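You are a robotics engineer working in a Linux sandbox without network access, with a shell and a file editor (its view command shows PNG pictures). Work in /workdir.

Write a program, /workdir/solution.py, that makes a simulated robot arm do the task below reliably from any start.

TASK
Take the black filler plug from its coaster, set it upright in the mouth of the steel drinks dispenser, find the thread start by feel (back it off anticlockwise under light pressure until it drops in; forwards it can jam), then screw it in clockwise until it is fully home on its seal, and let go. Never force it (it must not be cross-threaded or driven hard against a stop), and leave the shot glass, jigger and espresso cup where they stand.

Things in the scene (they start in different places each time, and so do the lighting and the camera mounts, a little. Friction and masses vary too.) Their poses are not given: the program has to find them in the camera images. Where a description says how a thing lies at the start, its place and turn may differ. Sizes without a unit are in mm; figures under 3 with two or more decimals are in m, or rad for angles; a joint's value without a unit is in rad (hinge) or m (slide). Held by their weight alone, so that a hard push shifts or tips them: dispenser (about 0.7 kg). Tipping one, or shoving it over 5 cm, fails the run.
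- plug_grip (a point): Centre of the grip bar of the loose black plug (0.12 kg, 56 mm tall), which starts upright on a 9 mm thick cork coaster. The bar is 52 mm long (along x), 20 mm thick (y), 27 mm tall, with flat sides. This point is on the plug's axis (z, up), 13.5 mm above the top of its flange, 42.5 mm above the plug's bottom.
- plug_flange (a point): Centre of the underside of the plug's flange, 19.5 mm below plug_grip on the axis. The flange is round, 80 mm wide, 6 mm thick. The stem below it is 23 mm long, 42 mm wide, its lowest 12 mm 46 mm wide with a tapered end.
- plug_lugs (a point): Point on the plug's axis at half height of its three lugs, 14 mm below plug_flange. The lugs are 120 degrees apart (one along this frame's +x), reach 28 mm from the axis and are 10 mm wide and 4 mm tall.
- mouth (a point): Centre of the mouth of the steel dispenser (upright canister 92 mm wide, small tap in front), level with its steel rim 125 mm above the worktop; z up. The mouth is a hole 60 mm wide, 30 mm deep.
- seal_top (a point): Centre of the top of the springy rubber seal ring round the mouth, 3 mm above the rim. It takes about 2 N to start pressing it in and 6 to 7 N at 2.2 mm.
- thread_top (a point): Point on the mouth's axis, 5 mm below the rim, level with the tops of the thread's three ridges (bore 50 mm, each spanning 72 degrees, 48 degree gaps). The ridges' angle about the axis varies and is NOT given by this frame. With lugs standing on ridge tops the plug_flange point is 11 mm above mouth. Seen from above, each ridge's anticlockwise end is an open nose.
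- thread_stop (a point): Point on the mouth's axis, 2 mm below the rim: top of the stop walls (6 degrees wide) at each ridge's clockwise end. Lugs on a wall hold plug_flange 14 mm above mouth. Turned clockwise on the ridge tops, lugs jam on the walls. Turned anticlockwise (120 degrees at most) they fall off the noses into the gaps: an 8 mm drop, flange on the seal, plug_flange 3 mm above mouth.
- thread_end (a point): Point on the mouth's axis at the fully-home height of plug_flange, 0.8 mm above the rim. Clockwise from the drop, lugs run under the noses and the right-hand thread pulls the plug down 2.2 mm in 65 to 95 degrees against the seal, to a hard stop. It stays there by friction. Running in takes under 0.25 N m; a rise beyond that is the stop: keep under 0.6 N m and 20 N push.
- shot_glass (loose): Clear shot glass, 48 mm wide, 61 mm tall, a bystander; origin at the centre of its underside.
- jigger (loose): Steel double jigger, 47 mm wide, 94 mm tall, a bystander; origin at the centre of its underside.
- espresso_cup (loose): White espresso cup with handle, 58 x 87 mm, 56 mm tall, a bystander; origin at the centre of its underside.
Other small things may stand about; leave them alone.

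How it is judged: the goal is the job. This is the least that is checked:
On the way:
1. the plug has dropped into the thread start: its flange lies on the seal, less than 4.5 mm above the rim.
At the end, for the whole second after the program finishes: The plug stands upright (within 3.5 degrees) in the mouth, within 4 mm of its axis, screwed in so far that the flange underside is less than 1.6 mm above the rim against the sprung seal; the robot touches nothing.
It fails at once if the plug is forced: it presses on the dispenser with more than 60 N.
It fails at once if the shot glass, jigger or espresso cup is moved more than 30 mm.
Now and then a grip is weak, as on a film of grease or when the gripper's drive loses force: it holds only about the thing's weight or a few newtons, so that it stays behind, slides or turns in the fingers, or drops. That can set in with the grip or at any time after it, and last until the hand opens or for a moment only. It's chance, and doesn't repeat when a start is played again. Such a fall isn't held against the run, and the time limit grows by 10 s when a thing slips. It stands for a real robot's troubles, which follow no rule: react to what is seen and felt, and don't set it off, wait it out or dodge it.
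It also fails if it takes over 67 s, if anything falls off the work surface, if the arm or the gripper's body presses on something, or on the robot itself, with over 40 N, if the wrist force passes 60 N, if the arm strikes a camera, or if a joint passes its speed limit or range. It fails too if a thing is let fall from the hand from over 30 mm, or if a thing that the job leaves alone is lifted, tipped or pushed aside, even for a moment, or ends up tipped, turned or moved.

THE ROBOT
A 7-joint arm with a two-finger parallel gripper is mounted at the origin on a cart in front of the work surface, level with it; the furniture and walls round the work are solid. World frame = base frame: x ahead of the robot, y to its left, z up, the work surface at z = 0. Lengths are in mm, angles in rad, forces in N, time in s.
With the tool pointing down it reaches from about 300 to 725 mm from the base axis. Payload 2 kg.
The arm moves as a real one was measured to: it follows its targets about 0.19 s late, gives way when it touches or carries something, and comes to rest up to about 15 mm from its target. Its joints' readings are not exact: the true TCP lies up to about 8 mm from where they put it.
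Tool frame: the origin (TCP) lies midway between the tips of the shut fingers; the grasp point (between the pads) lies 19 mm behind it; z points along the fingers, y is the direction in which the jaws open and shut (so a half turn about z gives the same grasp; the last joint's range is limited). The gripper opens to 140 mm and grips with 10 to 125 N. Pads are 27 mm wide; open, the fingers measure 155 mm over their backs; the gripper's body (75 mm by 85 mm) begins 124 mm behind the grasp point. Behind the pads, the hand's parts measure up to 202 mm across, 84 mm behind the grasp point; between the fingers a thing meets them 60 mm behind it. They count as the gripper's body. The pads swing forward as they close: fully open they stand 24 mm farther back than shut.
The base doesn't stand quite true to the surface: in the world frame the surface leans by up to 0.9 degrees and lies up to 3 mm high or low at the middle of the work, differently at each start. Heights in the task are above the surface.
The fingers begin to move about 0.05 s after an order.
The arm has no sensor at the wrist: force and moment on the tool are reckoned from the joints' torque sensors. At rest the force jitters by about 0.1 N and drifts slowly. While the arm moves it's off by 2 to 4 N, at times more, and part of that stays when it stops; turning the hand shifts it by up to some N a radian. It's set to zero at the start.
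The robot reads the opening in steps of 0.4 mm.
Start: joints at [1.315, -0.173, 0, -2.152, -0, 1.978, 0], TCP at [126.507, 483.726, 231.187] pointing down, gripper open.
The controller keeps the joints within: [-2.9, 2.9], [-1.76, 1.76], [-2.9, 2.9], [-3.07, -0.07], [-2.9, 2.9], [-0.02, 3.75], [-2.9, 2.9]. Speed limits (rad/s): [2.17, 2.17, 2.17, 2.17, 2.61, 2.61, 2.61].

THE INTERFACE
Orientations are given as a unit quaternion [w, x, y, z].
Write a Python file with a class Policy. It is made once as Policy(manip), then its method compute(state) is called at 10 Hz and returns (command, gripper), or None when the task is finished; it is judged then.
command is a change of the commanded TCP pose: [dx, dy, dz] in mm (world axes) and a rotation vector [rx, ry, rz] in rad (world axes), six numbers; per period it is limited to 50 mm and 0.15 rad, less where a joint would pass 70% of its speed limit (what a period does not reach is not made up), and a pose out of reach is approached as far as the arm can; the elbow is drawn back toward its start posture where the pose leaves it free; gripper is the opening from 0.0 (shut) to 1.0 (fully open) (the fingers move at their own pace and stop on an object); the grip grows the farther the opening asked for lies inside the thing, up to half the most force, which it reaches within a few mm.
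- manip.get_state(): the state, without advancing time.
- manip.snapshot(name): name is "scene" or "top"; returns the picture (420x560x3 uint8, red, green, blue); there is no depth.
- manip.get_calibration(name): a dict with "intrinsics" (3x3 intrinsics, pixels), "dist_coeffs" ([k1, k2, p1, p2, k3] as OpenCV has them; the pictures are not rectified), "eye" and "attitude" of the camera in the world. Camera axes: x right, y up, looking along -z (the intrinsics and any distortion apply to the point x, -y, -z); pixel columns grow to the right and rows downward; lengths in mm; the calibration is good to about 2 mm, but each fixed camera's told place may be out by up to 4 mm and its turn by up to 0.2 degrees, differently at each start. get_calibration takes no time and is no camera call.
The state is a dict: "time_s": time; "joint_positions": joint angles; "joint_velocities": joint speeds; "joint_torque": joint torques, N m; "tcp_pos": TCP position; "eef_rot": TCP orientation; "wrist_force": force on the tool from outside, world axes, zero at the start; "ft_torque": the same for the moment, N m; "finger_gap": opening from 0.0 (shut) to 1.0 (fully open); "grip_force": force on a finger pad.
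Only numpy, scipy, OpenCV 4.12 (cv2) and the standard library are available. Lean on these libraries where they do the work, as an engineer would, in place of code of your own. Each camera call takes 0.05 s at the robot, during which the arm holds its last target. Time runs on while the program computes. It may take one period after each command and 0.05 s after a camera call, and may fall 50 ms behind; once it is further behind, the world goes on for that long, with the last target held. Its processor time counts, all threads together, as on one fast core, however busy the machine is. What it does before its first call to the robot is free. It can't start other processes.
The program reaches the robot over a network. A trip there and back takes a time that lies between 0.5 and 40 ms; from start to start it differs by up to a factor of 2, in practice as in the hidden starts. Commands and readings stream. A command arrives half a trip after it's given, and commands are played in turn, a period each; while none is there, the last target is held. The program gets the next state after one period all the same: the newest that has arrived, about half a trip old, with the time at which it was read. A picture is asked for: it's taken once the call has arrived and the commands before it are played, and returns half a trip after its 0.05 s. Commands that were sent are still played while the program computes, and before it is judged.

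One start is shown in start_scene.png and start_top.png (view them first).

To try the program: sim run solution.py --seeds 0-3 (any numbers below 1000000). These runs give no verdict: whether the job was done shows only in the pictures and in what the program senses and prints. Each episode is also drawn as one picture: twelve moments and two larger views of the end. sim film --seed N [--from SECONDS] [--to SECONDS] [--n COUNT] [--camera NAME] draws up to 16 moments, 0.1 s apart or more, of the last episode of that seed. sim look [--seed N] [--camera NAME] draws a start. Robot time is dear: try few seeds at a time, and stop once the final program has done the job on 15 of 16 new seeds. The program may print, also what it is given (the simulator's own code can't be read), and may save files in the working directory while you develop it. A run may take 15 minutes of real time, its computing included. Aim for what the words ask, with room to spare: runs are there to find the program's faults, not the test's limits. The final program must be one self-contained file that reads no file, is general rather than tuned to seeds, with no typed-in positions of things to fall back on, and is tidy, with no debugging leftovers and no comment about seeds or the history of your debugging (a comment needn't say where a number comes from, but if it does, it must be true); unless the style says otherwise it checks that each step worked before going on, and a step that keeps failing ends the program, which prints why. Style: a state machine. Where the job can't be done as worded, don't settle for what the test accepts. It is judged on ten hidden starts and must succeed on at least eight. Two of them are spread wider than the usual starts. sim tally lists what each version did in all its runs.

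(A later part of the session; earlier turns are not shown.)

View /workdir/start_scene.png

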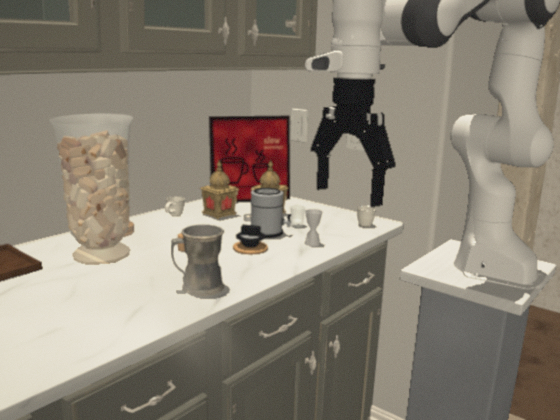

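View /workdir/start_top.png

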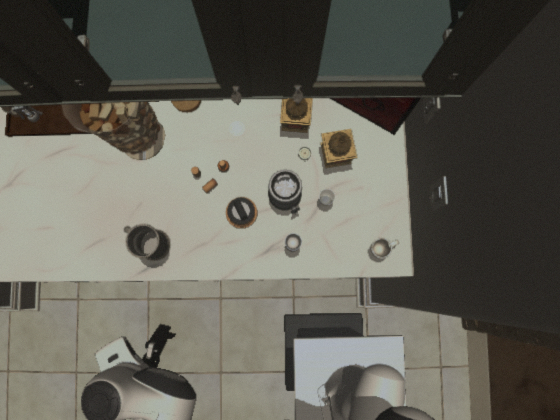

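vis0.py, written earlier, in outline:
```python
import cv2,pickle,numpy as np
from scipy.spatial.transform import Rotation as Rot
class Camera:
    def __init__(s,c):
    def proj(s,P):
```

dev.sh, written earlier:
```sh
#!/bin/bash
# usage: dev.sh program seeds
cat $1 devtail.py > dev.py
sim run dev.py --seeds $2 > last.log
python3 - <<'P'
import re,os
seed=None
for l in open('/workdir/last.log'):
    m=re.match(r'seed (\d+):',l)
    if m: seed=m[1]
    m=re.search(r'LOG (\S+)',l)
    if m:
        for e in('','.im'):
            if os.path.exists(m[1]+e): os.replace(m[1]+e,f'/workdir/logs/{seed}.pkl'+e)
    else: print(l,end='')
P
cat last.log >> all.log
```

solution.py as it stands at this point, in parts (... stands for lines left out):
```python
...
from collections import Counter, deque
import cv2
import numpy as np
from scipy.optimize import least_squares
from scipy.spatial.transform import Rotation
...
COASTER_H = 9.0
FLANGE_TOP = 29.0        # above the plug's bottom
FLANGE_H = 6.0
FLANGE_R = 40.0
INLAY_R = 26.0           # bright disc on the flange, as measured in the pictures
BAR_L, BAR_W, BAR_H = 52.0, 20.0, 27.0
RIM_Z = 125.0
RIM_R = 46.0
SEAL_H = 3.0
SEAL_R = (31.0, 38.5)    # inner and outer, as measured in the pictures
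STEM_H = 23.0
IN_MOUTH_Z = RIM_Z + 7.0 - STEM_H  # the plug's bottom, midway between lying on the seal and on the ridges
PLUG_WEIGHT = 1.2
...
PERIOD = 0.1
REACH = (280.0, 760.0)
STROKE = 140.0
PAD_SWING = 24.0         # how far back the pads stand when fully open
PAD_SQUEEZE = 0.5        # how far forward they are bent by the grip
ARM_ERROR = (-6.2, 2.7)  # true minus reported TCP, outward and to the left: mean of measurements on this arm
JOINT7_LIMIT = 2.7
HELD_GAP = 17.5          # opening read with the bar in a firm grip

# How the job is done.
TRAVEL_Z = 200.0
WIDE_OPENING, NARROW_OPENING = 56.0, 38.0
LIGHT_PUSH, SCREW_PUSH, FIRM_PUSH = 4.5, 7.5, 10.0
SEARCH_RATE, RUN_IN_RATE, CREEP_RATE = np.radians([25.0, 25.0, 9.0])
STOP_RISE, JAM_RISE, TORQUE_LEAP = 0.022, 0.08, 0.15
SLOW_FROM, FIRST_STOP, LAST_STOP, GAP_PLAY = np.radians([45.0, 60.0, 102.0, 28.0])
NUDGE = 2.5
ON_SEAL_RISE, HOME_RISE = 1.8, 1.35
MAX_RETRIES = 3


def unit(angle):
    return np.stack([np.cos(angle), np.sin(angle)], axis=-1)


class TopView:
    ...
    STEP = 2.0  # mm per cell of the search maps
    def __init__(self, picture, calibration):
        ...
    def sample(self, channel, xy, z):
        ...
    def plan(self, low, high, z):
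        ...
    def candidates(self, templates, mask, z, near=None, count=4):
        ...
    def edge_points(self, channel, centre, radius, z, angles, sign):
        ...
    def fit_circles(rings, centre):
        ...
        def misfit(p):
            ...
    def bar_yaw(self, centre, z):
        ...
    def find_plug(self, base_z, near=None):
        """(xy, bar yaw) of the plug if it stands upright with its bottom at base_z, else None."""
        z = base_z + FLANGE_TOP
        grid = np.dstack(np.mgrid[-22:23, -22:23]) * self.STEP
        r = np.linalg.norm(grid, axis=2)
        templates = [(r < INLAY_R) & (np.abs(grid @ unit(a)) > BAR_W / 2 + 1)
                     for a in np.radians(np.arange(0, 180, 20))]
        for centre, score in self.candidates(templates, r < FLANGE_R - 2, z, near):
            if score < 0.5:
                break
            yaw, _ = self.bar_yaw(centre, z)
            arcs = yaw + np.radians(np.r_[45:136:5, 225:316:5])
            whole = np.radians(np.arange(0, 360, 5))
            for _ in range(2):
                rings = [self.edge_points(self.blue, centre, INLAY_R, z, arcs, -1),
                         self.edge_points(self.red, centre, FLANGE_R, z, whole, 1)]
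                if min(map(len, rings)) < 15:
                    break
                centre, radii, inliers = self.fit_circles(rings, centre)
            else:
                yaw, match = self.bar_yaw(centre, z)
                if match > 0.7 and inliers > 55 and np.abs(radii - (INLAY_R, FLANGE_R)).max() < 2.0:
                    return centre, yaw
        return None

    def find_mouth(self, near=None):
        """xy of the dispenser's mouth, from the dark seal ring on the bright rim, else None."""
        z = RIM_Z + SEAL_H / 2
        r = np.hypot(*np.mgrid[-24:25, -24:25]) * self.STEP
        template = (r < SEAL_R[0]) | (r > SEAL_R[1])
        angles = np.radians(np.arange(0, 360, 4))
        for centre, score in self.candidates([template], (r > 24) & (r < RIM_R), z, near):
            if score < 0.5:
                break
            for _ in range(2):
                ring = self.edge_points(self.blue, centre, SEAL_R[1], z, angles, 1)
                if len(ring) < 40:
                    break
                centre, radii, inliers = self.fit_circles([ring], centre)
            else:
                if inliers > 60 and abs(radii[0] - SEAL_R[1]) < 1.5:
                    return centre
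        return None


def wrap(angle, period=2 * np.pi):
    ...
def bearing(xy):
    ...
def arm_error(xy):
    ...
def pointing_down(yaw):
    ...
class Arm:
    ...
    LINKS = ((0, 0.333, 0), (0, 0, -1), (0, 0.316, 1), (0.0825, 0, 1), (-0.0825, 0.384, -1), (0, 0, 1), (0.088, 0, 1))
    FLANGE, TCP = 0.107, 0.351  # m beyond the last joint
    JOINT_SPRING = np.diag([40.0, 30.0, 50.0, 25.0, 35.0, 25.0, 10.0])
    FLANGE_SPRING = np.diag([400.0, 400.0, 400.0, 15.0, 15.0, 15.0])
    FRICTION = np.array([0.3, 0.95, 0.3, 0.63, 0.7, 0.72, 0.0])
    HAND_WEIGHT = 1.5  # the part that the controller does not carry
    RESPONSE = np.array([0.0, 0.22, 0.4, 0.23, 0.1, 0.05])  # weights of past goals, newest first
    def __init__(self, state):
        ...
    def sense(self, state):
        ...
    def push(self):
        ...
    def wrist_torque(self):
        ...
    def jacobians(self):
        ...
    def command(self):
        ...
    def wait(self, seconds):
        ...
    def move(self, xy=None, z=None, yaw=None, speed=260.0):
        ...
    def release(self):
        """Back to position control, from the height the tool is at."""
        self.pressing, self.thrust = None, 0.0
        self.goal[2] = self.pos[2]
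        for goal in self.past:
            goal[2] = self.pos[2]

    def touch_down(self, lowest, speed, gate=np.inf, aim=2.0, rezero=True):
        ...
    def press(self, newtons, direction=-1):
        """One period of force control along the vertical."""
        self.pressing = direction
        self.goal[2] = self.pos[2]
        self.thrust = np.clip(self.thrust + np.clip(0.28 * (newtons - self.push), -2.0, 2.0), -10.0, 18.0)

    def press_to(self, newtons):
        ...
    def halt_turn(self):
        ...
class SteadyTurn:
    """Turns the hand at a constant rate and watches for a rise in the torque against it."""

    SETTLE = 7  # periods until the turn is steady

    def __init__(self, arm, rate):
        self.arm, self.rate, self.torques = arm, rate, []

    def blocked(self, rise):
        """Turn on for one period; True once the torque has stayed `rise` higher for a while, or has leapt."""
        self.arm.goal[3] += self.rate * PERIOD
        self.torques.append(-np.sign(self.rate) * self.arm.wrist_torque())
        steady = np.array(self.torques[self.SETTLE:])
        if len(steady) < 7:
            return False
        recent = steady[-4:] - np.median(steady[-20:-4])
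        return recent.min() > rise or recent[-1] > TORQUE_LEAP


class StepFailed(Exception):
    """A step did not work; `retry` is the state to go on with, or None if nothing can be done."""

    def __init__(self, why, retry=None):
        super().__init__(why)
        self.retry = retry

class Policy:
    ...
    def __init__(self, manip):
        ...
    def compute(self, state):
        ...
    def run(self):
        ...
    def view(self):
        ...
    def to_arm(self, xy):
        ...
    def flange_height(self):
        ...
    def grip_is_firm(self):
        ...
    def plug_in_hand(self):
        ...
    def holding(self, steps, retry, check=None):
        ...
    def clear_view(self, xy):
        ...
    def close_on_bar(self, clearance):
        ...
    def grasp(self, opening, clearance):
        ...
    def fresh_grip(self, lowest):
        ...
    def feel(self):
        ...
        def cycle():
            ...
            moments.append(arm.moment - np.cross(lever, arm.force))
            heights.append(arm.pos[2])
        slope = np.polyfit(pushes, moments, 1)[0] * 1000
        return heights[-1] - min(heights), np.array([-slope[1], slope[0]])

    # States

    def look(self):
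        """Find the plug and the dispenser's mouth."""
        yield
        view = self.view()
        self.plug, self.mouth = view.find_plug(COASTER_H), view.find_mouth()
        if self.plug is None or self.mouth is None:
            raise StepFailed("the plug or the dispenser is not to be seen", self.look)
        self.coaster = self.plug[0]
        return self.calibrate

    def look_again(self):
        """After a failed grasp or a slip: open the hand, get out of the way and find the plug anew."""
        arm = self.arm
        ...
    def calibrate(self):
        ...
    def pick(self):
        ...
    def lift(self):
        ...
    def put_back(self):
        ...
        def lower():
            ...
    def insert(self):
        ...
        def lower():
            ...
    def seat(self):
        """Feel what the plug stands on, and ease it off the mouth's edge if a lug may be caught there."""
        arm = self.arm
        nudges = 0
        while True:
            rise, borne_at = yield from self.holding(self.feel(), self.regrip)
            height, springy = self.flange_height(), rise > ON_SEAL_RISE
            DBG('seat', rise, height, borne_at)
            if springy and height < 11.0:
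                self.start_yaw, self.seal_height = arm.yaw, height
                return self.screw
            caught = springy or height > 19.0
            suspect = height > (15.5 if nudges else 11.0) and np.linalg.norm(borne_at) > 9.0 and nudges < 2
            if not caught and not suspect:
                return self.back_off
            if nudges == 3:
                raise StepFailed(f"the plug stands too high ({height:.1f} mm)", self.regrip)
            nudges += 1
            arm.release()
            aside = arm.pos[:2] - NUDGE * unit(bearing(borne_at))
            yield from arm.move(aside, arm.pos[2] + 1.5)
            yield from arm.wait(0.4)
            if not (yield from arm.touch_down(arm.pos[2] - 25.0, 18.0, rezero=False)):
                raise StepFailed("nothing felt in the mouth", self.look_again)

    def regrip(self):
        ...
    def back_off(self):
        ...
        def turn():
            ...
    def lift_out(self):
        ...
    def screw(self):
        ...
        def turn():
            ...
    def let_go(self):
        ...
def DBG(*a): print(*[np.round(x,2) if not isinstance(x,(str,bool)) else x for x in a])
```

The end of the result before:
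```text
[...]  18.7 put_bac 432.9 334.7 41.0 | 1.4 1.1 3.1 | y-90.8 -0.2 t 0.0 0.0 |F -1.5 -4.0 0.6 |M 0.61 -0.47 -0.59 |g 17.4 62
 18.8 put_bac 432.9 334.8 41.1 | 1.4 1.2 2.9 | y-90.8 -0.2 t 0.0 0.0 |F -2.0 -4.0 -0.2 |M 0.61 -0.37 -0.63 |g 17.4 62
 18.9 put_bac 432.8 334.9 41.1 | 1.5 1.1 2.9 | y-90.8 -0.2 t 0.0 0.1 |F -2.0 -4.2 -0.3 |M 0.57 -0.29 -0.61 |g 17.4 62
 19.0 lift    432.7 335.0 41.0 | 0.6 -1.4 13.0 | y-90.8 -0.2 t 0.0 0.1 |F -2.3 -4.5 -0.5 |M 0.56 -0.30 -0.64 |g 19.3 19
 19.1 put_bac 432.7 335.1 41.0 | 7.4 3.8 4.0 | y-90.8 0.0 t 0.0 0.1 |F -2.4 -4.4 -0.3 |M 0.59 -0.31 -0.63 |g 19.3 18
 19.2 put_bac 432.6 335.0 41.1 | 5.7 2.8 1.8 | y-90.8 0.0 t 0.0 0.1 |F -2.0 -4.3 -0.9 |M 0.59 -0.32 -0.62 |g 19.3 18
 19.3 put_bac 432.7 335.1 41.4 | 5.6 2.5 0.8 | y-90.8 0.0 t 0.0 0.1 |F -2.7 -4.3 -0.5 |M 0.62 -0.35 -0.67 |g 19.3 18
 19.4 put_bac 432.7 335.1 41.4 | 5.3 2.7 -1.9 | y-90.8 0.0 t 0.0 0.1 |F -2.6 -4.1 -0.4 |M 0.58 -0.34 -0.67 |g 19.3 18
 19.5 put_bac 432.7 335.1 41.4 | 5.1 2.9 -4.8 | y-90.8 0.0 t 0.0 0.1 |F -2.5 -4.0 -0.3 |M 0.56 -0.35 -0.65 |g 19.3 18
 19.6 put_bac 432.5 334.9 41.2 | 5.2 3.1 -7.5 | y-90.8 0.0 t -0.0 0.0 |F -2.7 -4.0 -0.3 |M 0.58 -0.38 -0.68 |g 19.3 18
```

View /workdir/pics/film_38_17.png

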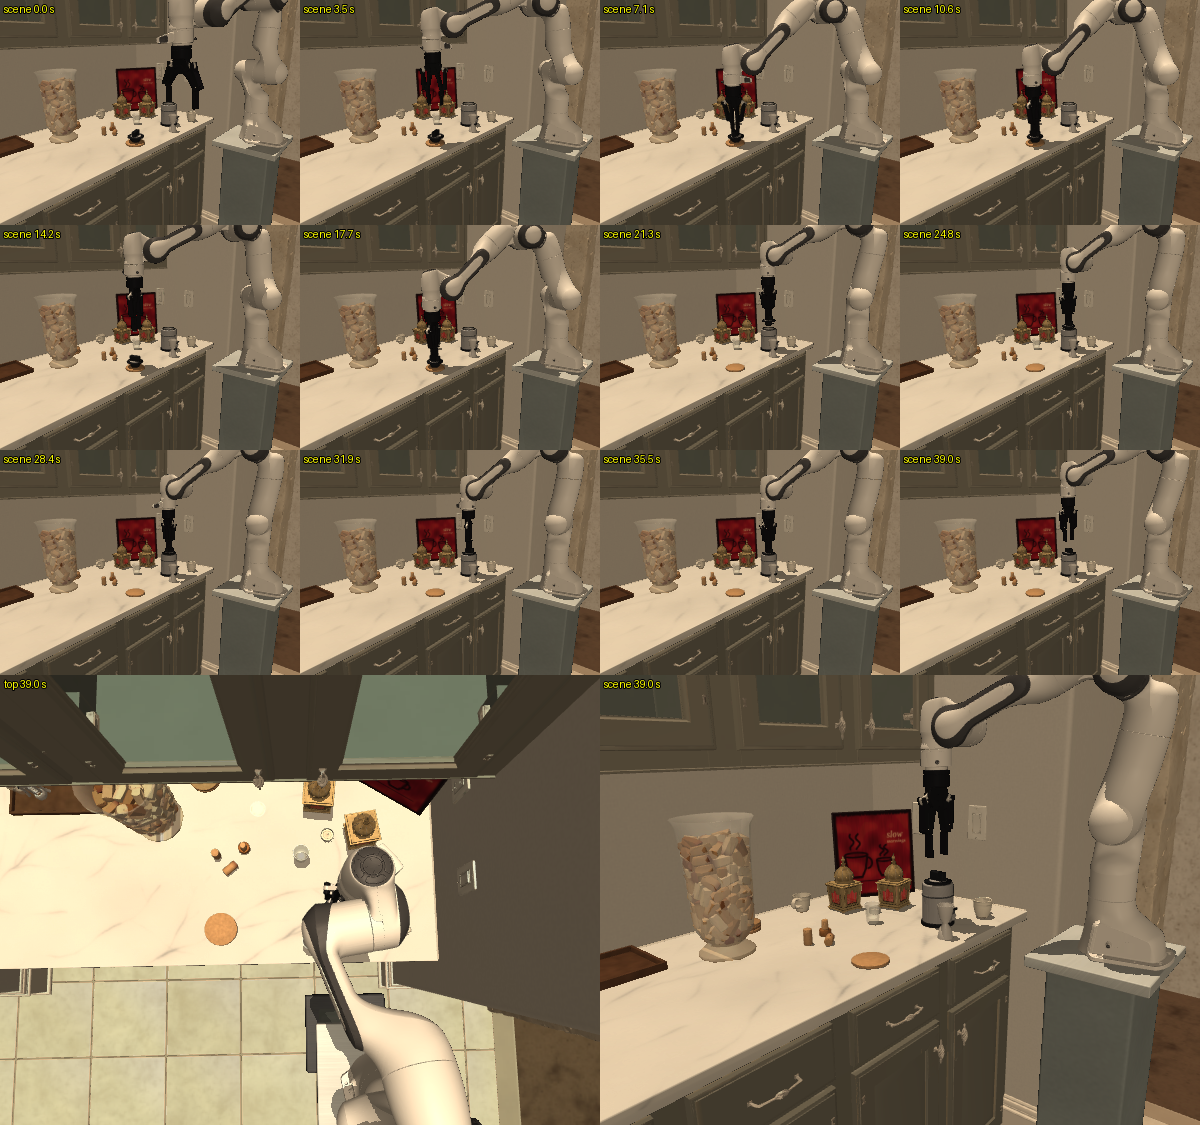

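```bash
cd /workdir; python3 - <<'E'
import pickle,numpy as np,itertools
np.set_printoptions(suppress=True,linewidth=220,precision=3)
for s in range(4,18):
    L=pickle.load(open(f'logs/{s}.pkl','rb'))
    print(s,'zero drift %.1f'%np.mean([l['push'] for l in L[-6:]]),'q7 %.2f %.2f'%(min(l['joint_positions'][6] for l in L),max(l['joint_positions'][6] for l in L)),'thrust scr %.1f..%.1f'%tuple(np.percentile([l['thrust'] for l in L if l['tag']=='screw'][15:45],[0,100])),end=' ')
    for tag,sg,rate in(('back_off',-1,2.5),('screw',1,-2.5)):
        T=[sg*l['tq'] for a,l in zip(L,L[1:]) if l['tag']==tag and abs(np.degrees(l['cy']-a['cy'])-rate)<.01][7:]
        r=[(np.array(T[i-4:i])-np.median(T[max(0,i-20):i-4])).min() for i in range(7,len(T)+1)]
        if r:print(tag,'%.3f'%max(r),end=' ')
    print([(k,round(len(list(g))/10,1)) for k,g in itertools.groupby(L,lambda l:l['tag'][:4])])
E
```

```text
4 zero drift -0.3 q7 -0.11 1.91 thrust scr 8.4..11.2 screw 0.013 [('look', 0.1), ('cali', 10.9), ('pick', 6.3), ('inse', 4.3), ('seat', 4.6), ('scre', 8.7), ('let_', 1.5), ('-', 0.1)]
5 zero drift 0.9 q7 -1.32 1.68 thrust scr 6.2..7.7 screw 0.002 [('look', 0.1), ('cali', 12.8), ('pick', 4.9), ('look', 3.4), ('pick', 5.5), ('look', 3.4), ('pick', 6.6), ('inse', 3.9), ('seat', 4.6), ('scre', 7.3), ('let_', 1.5), ('-', 0.1)]
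6 zero drift -0.1 q7 -0.34 1.32 thrust scr 6.7..9.8 screw 0.004 [('look', 0.1), ('cali', 11.6), ('pick', 4.7), ('look', 2.5), ('pick', 5.8), ('inse', 3.9), ('seat', 4.2), ('back', 1.2), ('seat', 1.1), ('scre', 6.7), ('let_', 1.5), ('-', 0.1)]
7 zero drift 0.5 q7 -1.91 1.04 thrust scr 6.4..8.5 back_off -0.047 screw 0.007 [('look', 0.1), ('cali', 12.0), ('pick', 5.9), ('inse', 4.1), ('seat', 3.6), ('back', 1.8), ('seat', 1.1), ('scre', 6.4), ('let_', 1.5), ('-', 0.1)]
8 zero drift 0.2 q7 -0.48 1.59 thrust scr 6.5..10.4 screw 0.009 [('look', 0.1), ('cali', 10.9), ('pick', 5.7), ('inse', 3.4), ('seat', 4.6), ('scre', 6.7), ('let_', 1.5), ('-', 0.1)]
9 zero drift 0.9 q7 -1.51 0.56 thrust scr 5.9..9.6 back_off 0.017 screw 0.006 [('look', 0.1), ('cali', 11.9), ('pick', 5.8), ('inse', 3.8), ('seat', 1.4), ('back', 3.3), ('seat', 1.3), ('scre', 6.6), ('let_', 1.5), ('-', 0.1)]
10 zero drift 1.1 q7 -0.55 1.91 thrust scr 8.3..10.7 back_off -0.005 screw 0.011 [('look', 0.1), ('cali', 12.5), ('pick', 4.5), ('lift', 1.1), ('inse', 4.4), ('seat', 1.3), ('back', 2.5), ('seat', 1.2), ('scre', 6.9), ('let_', 1.5), ('-', 0.1)]
11 zero drift -0.0 q7 -0.34 1.40 thrust scr 8.6..9.8 back_off -0.033 screw 0.012 [('look', 0.1), ('cali', 12.2), ('pick', 4.6), ('lift', 1.1), ('inse', 4.1), ('seat', 1.4), ('back', 2.0), ('seat', 1.3), ('scre', 6.4), ('let_', 1.5), ('-', 0.1)]
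12 zero drift 2.0 q7 -0.93 0.64 thrust scr 9.0..10.7 back_off 0.023 screw 0.009 [('look', 0.1), ('cali', 11.6), ('pick', 4.8), ('lift', 0.5), ('put_', 3.6), ('lift', 1.1), ('inse', 3.7), ('seat', 1.5), ('back', 3.4), ('seat', 1.3), ('scre', 5.8), ('let_', 1.5), ('-', 0.1)]
13 zero drift -0.1 q7 -0.80 1.88 thrust scr 6.1..11.5 screw 0.011 [('look', 0.1), ('cali', 11.8), ('pick', 4.8), ('lift', 1.1), ('inse', 4.1), ('seat', 1.3), ('scre', 8.4), ('let_', 1.5), ('-', 0.1)]
14 zero drift -0.1 q7 -1.22 0.88 thrust scr 8.6..10.8 back_off -0.009 screw 0.005 [('look', 0.1), ('cali', 12.1), ('pick', 4.9), ('lift', 1.1), ('inse', 4.2), ('seat', 1.3), ('back', 2.5), ('seat', 1.2), ('scre', 7.0), ('let_', 1.5), ('-', 0.1)]
15 zero drift 0.7 q7 0.00 2.25 thrust scr 9.4..10.5 screw 0.007 [('look', 0.1), ('cali', 11.1), ('pick', 4.6), ('lift', 0.1), ('put_', 2.8), ('lift', 0.1), ('put_', 2.8), ('lift', 1.1), ('inse', 5.2), ('seat', 1.3), ('scre', 7.4), ('let_', 1.5), ('-', 0.1)]
16 zero drift 0.5 q7 -1.89 1.56 thrust scr 6.2..7.2 screw -0.018 [('look', 0.1), ('cali', 12.1), ('pick', 4.9), ('lift', 0.3), ('put_', 3.0), ('lift', 1.1), ('inse', 4.2), ('seat', 1.8), ('scre', 6.7), ('let_', 1.5), ('-', 0.1)]
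17 zero drift 0.8 q7 -1.03 2.04 thrust scr 7.6..11.6 back_off 0.008 screw 0.010 [('look', 0.1), ('cali', 12.5), ('pick', 4.7), ('lift', 1.1), ('inse', 4.5), ('seat', 1.3), ('back', 3.6), ('seat', 1.3), ('scre', 6.6), ('let_', 1.5), ('-', 0.1)]
```

```bash
cd /workdir; python3 - <<'E'
exec(open('/workdir/ed.py').read())
between("    def blocked(self, rise):","class StepFailed",'''    def blocked(self, rise):
        """Turn on for one period; True once the torque has levelled off `rise` higher, or has leapt."""
        self.arm.goal[3] += self.rate * PERIOD
        self.torques.append(-np.sign(self.rate) * self.arm.wrist_torque())
        steady = np.array(self.torques[self.SETTLE:])
        if len(steady) < 7:
            return False
        recent = steady[-4:] - np.median(steady[-30:-4])
        return (recent.min() > rise and recent[-1] - recent[-3] < 0.008) or recent[-1] > TORQUE_LEAP


''')
rep("0.022, 0.08, 0.15","0.028, 0.045, 0.15")
rep("MAX_RETRIES = 3","MAX_RETRIES = 4")
rep("[45.0, 60.0, 102.0, 28.0]","[45.0, 63.0, 85.0, 28.0]")
rep('''        self.goal[2] = self.pos[2]
        self.thrust = np.clip(self.thrust + np.clip(0.28 * (newtons - self.push), -2.0, 2.0), -10.0, 18.0)
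''','''        falling = self.goal[2] - self.pos[2] > 1.5
        self.goal[2] = self.pos[2]
        self.thrust += np.clip(0.28 * (newtons - self.push), -2.0, 2.0)
        self.thrust = np.clip(self.thrust, -10.0, 4.0 if falling else max(newtons + 5.0, 8.0))
''')
rep('''            if nudges == 3:
''','''            if nudges == 3 or height > 23.5:  # most likely the plug has slid down in the fingers
''')
save()
E
python3 - <<'E'
s=open('/workdir/solution.py').read()
s=s.replace("                if match > 0.7","                DBG('plug',centre,score,radii,inliers,match)\n                if match > 0.7").replace("                if inliers > 60","                DBG('mouth',centre,score,radii,inliers)\n                if inliers > 60")
s+='''
def look(self):
    v=self.view(); a,b=v.find_plug(9),v.find_mouth()
    if a is None or b is None: print('FAIL')
    return None
    yield
Policy.look=look
'''
open('/workdir/e3.py','w').write(s)
E
cp all.log all.bak; ./dev.sh e3.py 100-139 | grep -E 'plug|mouth|FAIL' | paste - - ; cp all.bak all.log
python3 - <<'E'
import pickle,cv2,numpy as np
d=pickle.load(open('/workdir/data/s0.pkl','rb'))
cv2.imwrite('/workdir/z.png',cv2.resize(np.hstack([d['top'][0],d['scene'][0]])[...,::-1],None,fx=1.75,fy=1.75,interpolation=cv2.INTER_CUBIC))
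E
```

View /workdir/z.png

```text
    plug [550.27 219.91] 0.81 [25.6 40.2] 97 0.85	    mouth [571.81 -44.05] 0.78 [38.63] 87
    plug [481.69  73.  ] 0.95 [25.96 40.06] 93 0.97	    mouth [533.6 323.3] 0.82 [38.42] 90
    plug [451.22 217.29] 0.9 [25.74 40.41] 89 0.98	    mouth [553.43  21.92] 0.79 [38.66] 90
    plug [515.42  15.18] 0.94 [25.99 39.99] 107 0.97	    mouth [506.62 326.81] 0.82 [38.54] 90
    plug [420.45 380.1 ] 0.95 [25.71 40.28] 98 0.97	    mouth [540.55 171.54] 0.82 [38.46] 90
    plug [440.78 343.54] 0.92 [25.69 40.3 ] 99 0.96	    mouth [522.95 149.52] 0.82 [38.57] 90
    plug [521.87 148.75] 0.84 [26.05 39.53] 103 0.91	    mouth [481.51 405.82] 0.73 [38.65] 88
    plug [400.33 272.89] 0.95 [25.87 39.67] 106 0.94	    mouth [432.96 104.35] 0.82 [38.4] 90
    plug [537.   247.91] 0.94 [25.93 40.41] 91 0.98	    mouth [451.17  11.11] 0.82 [38.37] 89
    plug [439.48  93.44] 0.94 [26.07 40.01] 109 0.98	    mouth [434.23 292.7 ] 0.84 [38.32] 90
    plug [470.13 -38.62] 0.76 [26.11 39.43] 105 0.94	    mouth [411.97 328.98] 0.76 [38.8] 88
    plug [601.1  213.17] 0.76 [26.07 39.56] 110 0.95	    mouth [542.67 -33.98] 0.78 [38.7] 79
    plug [482.1  339.46] 0.87 [25.98 39.79] 102 0.93	    mouth [560.01  69.72] 0.85 [38.8] 90
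    plug [538.82 277.7 ] 0.93 [25.99 40.36] 98 0.97	    mouth [502.22  12.61] 0.84 [38.46] 89
    plug [475.98 -59.12] 0.9 [26.13 39.85] 98 0.93	    mouth [393.46 331.15] 0.83 [38.38] 90
    plug [457.96  78.66] 0.95 [26.11 39.78] 104 0.98	    mouth [485.82 251.4 ] 0.85 [38.5] 90
    plug [488.48 429.35] 0.95 [25.7  40.15] 100 0.96	    mouth [520.7   92.33] 0.82 [38.59] 90
    plug [463.96 194.82] 0.95 [26.18 39.69] 104 0.98	    mouth [424.09 -31.68] 0.74 [38.45] 89
    plug [493.22 163.95] 0.95 [25.71 39.95] 107 0.95	    mouth [578.85 297.8 ] 0.85 [38.71] 90
    plug [436.67 311.35] 0.93 [25.69 40.97] 85 0.97	    mouth [438.42 186.1 ] 0.85 [38.31] 90
    plug [401.99 414.4 ] 0.91 [25.89 40.02] 103 0.96	    mouth [489.23 -82.98] 0.79 [38.3] 90
    plug [520.83 303.48] 0.88 [25.87 40.33] 88 0.96	    mouth [402.83 120.5 ] 0.84 [38.73] 90
    plug [474.76 298.02] 0.91 [25.55 40.68] 86 0.92	    mouth [488.7   71.29] 0.81 [38.81] 90
    plug [591.96 122.39] 0.85 [25.84 39.77] 102 0.98	    mouth [465.91 245.03] 0.76 [39.16] 89
    plug [463.33 210.84] 0.93 [25.69 40.39] 95 0.98	    mouth [493.79 438.13] 0.84 [38.62] 90
    plug [521.54 339.76] 0.91 [25.95 40.87] 80 0.97	    mouth [475.57 182.98] 0.84 [38.78] 90
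    plug [522.97 254.57] 0.92 [25.82 40.03] 103 0.92	    mouth [496.97  49.75] 0.85 [38.71] 90
    plug [415.26 232.82] 0.94 [25.82 40.11] 107 0.97	    mouth [531.02 126.02] 0.85 [38.71] 90
    plug [489.75  85.53] 0.91 [25.91 40.43] 78 0.93	    mouth [556.41 206.58] 0.87 [38.53] 89
    plug [468.79  18.44] 0.84 [25.96 39.86] 99 0.84	    mouth [398.47 334.18] 0.84 [38.71] 90
    plug [424.95 148.31] 0.92 [25.8  40.18] 100 0.88	    mouth [449.35 311.16] 0.84 [38.6] 90
    plug [490.57 238.84] 0.92 [25.78 39.91] 104 0.89	    mouth [430.59 108.67] 0.81 [38.52] 90
    plug [461.65  61.57] 0.81 [26.13 39.51] 103 0.86	    mouth [420.43 308.82] 0.84 [38.53] 90
    plug [439.06 365.8 ] 0.85 [25.79 39.98] 106 0.98	    mouth [520.64  10.3 ] 0.78 [38.85] 90
    plug [511.43 133.25] 0.86 [25.83 40.63] 91 0.91	    mouth [465.27 371.15] 0.84 [38.59] 90
    plug [534.89 316.34] 0.75 [25.78 39.89] 103 0.98	    mouth [459.48  65.65] 0.8 [38.79] 89
    plug [526.42 357.92] 0.91 [25.78 40.21] 101 0.96	    mouth [439.65  61.26] 0.83 [38.45] 90
    plug [395.09 317.7 ] 0.91 [25.77 40.22] 98 0.88	    mouth [412.05 152.14] 0.88 [38.44] 90
    plug [469.33 251.78] 0.92 [25.51 39.88] 110 0.98	    mouth [484.2   99.48] 0.84 [38.64] 90
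    plug [488.25 327.4 ] 0.89 [25.76 39.98] 99 0.98	    mouth [576.64   5.4 ] 0.84 [38.42] 90
```

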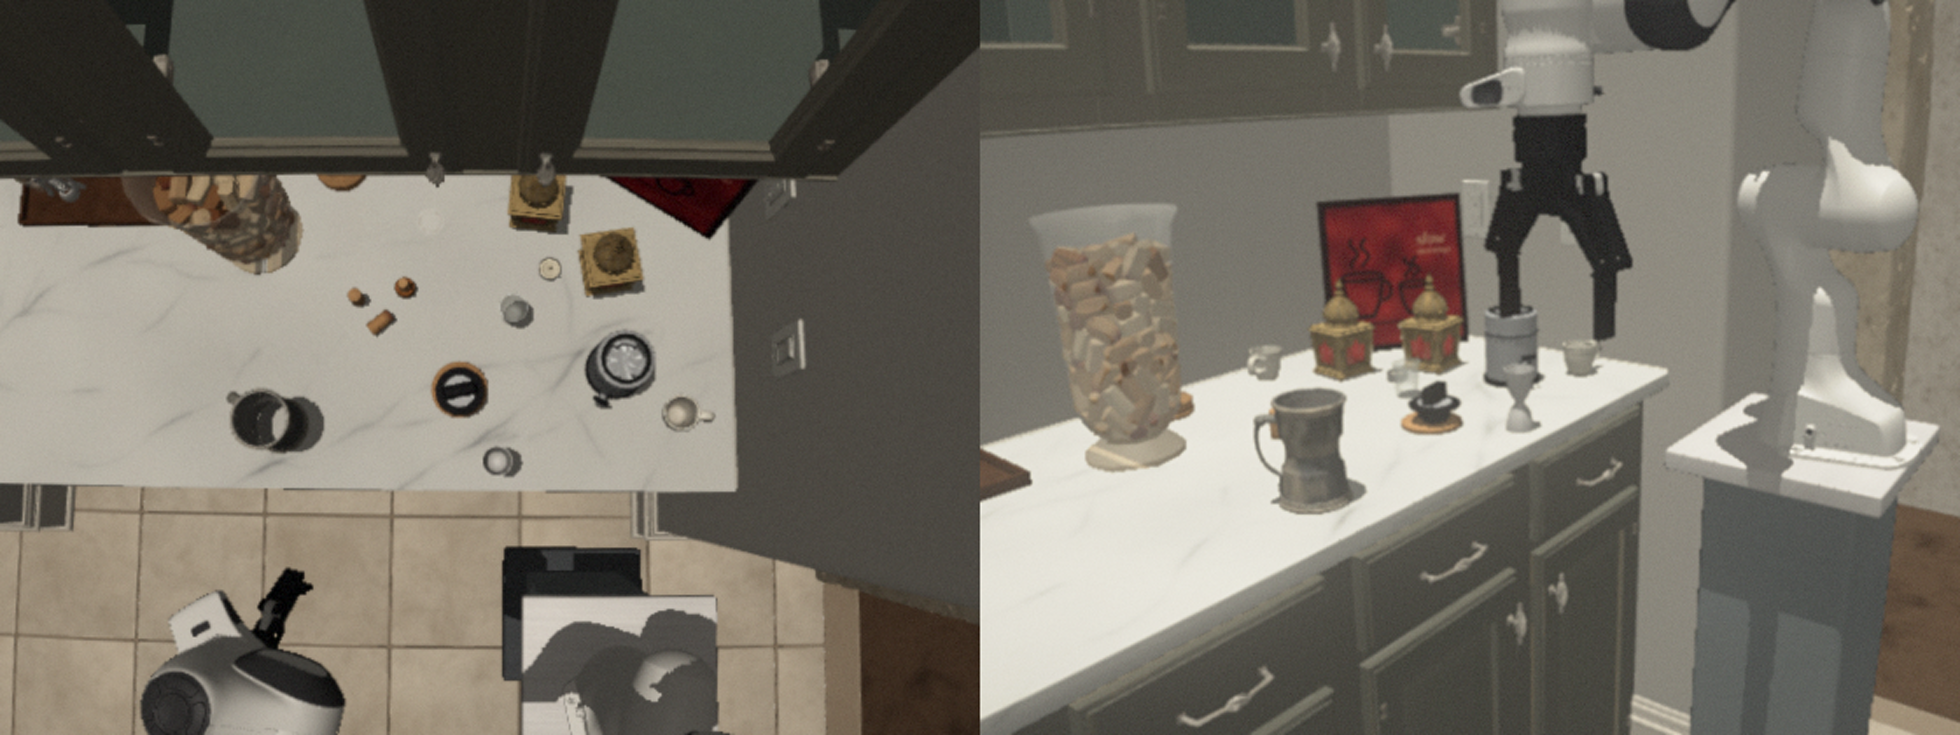

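```bash
cd /workdir; python3 - <<'E'
import pickle,numpy as np,cv2
from vis0 import Camera
np.set_printoptions(suppress=True,precision=0)
d=pickle.load(open('data/s0.pkl','rb'));T,S=Camera(d['ctop']),Camera(d['cscene'])
def ray(c,p):
    u=cv2.undistortPoints(np.array([[p]],float)/1.75,c.K,c.D)[0,0];v=c.R.T@np.r_[u,1];return v/np.linalg.norm(v)
def tri(a,b):
    a,b=ray(T,a),ray(S,(b[0]-980,b[1]));t=np.linalg.lstsq(np.c_[a,-b],S.eye-T.eye,rcond=None)[0];return T.eye+t[0]*a,S.eye+t[1]*b
print('knobs',tri((435,180),(1332,45)),tri((545,180),(1384,45)),tri((435,180),(1384,45)),tri((545,180),(1455,35)))
print('bracket',tri((198,605),(1465,95)))
print('lantern',tri((622,248),(1428,280)))
for z in(0,):
    r=ray(T,(733,350));print('wall',T.eye+r*(z-T.eye[2])/r[2])
for z in(400,450,500):
    r=ray(T,(480,174));print('cab',T.eye+r*(z-T.eye[2])/r[2])
E
./dev.sh solution.py 120;./dev.sh solution.py 111; ./dev.sh solution.py 114
```

```text
knobs (array([646., 267., 565.]), array([645., 265., 564.])) (array([646., 152., 566.]), array([645., 151., 565.])) (array([639., 265., 586.]), array([586., 215., 562.])) (array([632., 154., 603.]), array([551.,  88., 577.]))
bracket (array([200., 523., 490.]), array([196., 519., 490.]))
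lantern (array([691.,  12., 158.]), array([692.,  12., 158.]))
wall [ 559. -198.    0.]
cab [716. 224. 400.]
cab [697. 223. 450.]
cab [678. 222. 500.]
seed 120: ran (50.78 s, 0.21 s of it while the program computed)
  peaks (forces smoothed over 0.04 s; joint_speed as a share of its limit): {'wrist_N': 11.73, 'joint_speed': 0.47}
  printed:
    cal [401.88 414.57] [399.86 407.62] [408.06 418.13] [408.03 418.08] -0.98 [-7.75 -9.57] 0.85 0.42 2.78
    pick -0.72 [-0.8  -0.42] 0.21 0.33
    contact 13.32 [-0.75 -0.62]
    23.4 s, seat: grip lost or weak (gap 18.9 mm, 28 N)
    seat 0.45 13.7 [-5.54  3.69]
    drop 14.01
    seat 1.8 4.43 [ -4.11 -37.92]
    31.6 s, back_off: the plug did not drop
    contact 13.87 [ 0.39 -0.21]
    seat 0.38 13.9 [-6.48 -6.06]
    drop 28.21
    seat 3.06 5.92 [-10.25 -40.3 ]
    home True 74.21 0.7 2.24
    Home after 74 degrees, stop felt, drawn in 2.2 mm.
seed 120 drawn, picture: /workdir/pics/film_79_120.png
1 run
seed 111: ran (43.74 s, 0.17 s of it while the program computed)
  peaks (forces smoothed over 0.04 s; joint_speed as a share of its limit): {'wrist_N': 10.59, 'joint_speed': 0.47}
  printed:
    cal [601.13 213.08] [596.   207.12] [608.35 212.8 ] [608.55 211.59] -3.57 [-9.06 -3.76] -0.38 6.17 2.43
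    pick -0.83 [-0.67 -0.93] 6.03 0.11
    contact 15.01 [0.01 0.23]
    23.4 s, seat: grip lost or weak (gap 19.3 mm, 22 N)
    26.1 s, seat: grip lost or weak (gap 18.9 mm, 25 N)
    seat 3.57 4.39 [-10.53  -1.65]
    home False 110.82 0.68 2.29
    Home after 111 degrees, stop not felt, drawn in 2.3 mm.
seed 111 drawn, picture: /workdir/pics/film_80_111.png
1 run
seed 114: ran (47.61 s, 0.12 s of it while the program computed)
  peaks (forces smoothed over 0.04 s; joint_speed as a share of its limit): {'wrist_N': 10.81, 'joint_speed': 0.64}
  printed:
    cal [476.   -59.13] [468.98 -51.74] [481.9 -61.9] [482.83 -61.82] 7.12 [-13.09   3.  ] 0.84 4.11 3.04
    pick 0.05 [-0.31  0.01] 3.78 0.15
    17.6 s, lift: grip lost or weak (gap 19.3 mm, 21 N)
    pick -0.28 [-0.26 -0.31] 3.78 0.0
    contact 11.18 [-0.65 -0.07]
    seat 0.8 11.4 [19.77 10.76]
    seat 0.83 11.15 [ 8.1  10.09]
    drop 80.52
    seat 2.89 -0.43 [ 4.08 23.28]
    home False 96.69 0.39 2.0
    Home after 97 degrees, stop not felt, drawn in 2.0 mm.
seed 114 drawn, picture: /workdir/pics/film_81_114.png
1 run
```

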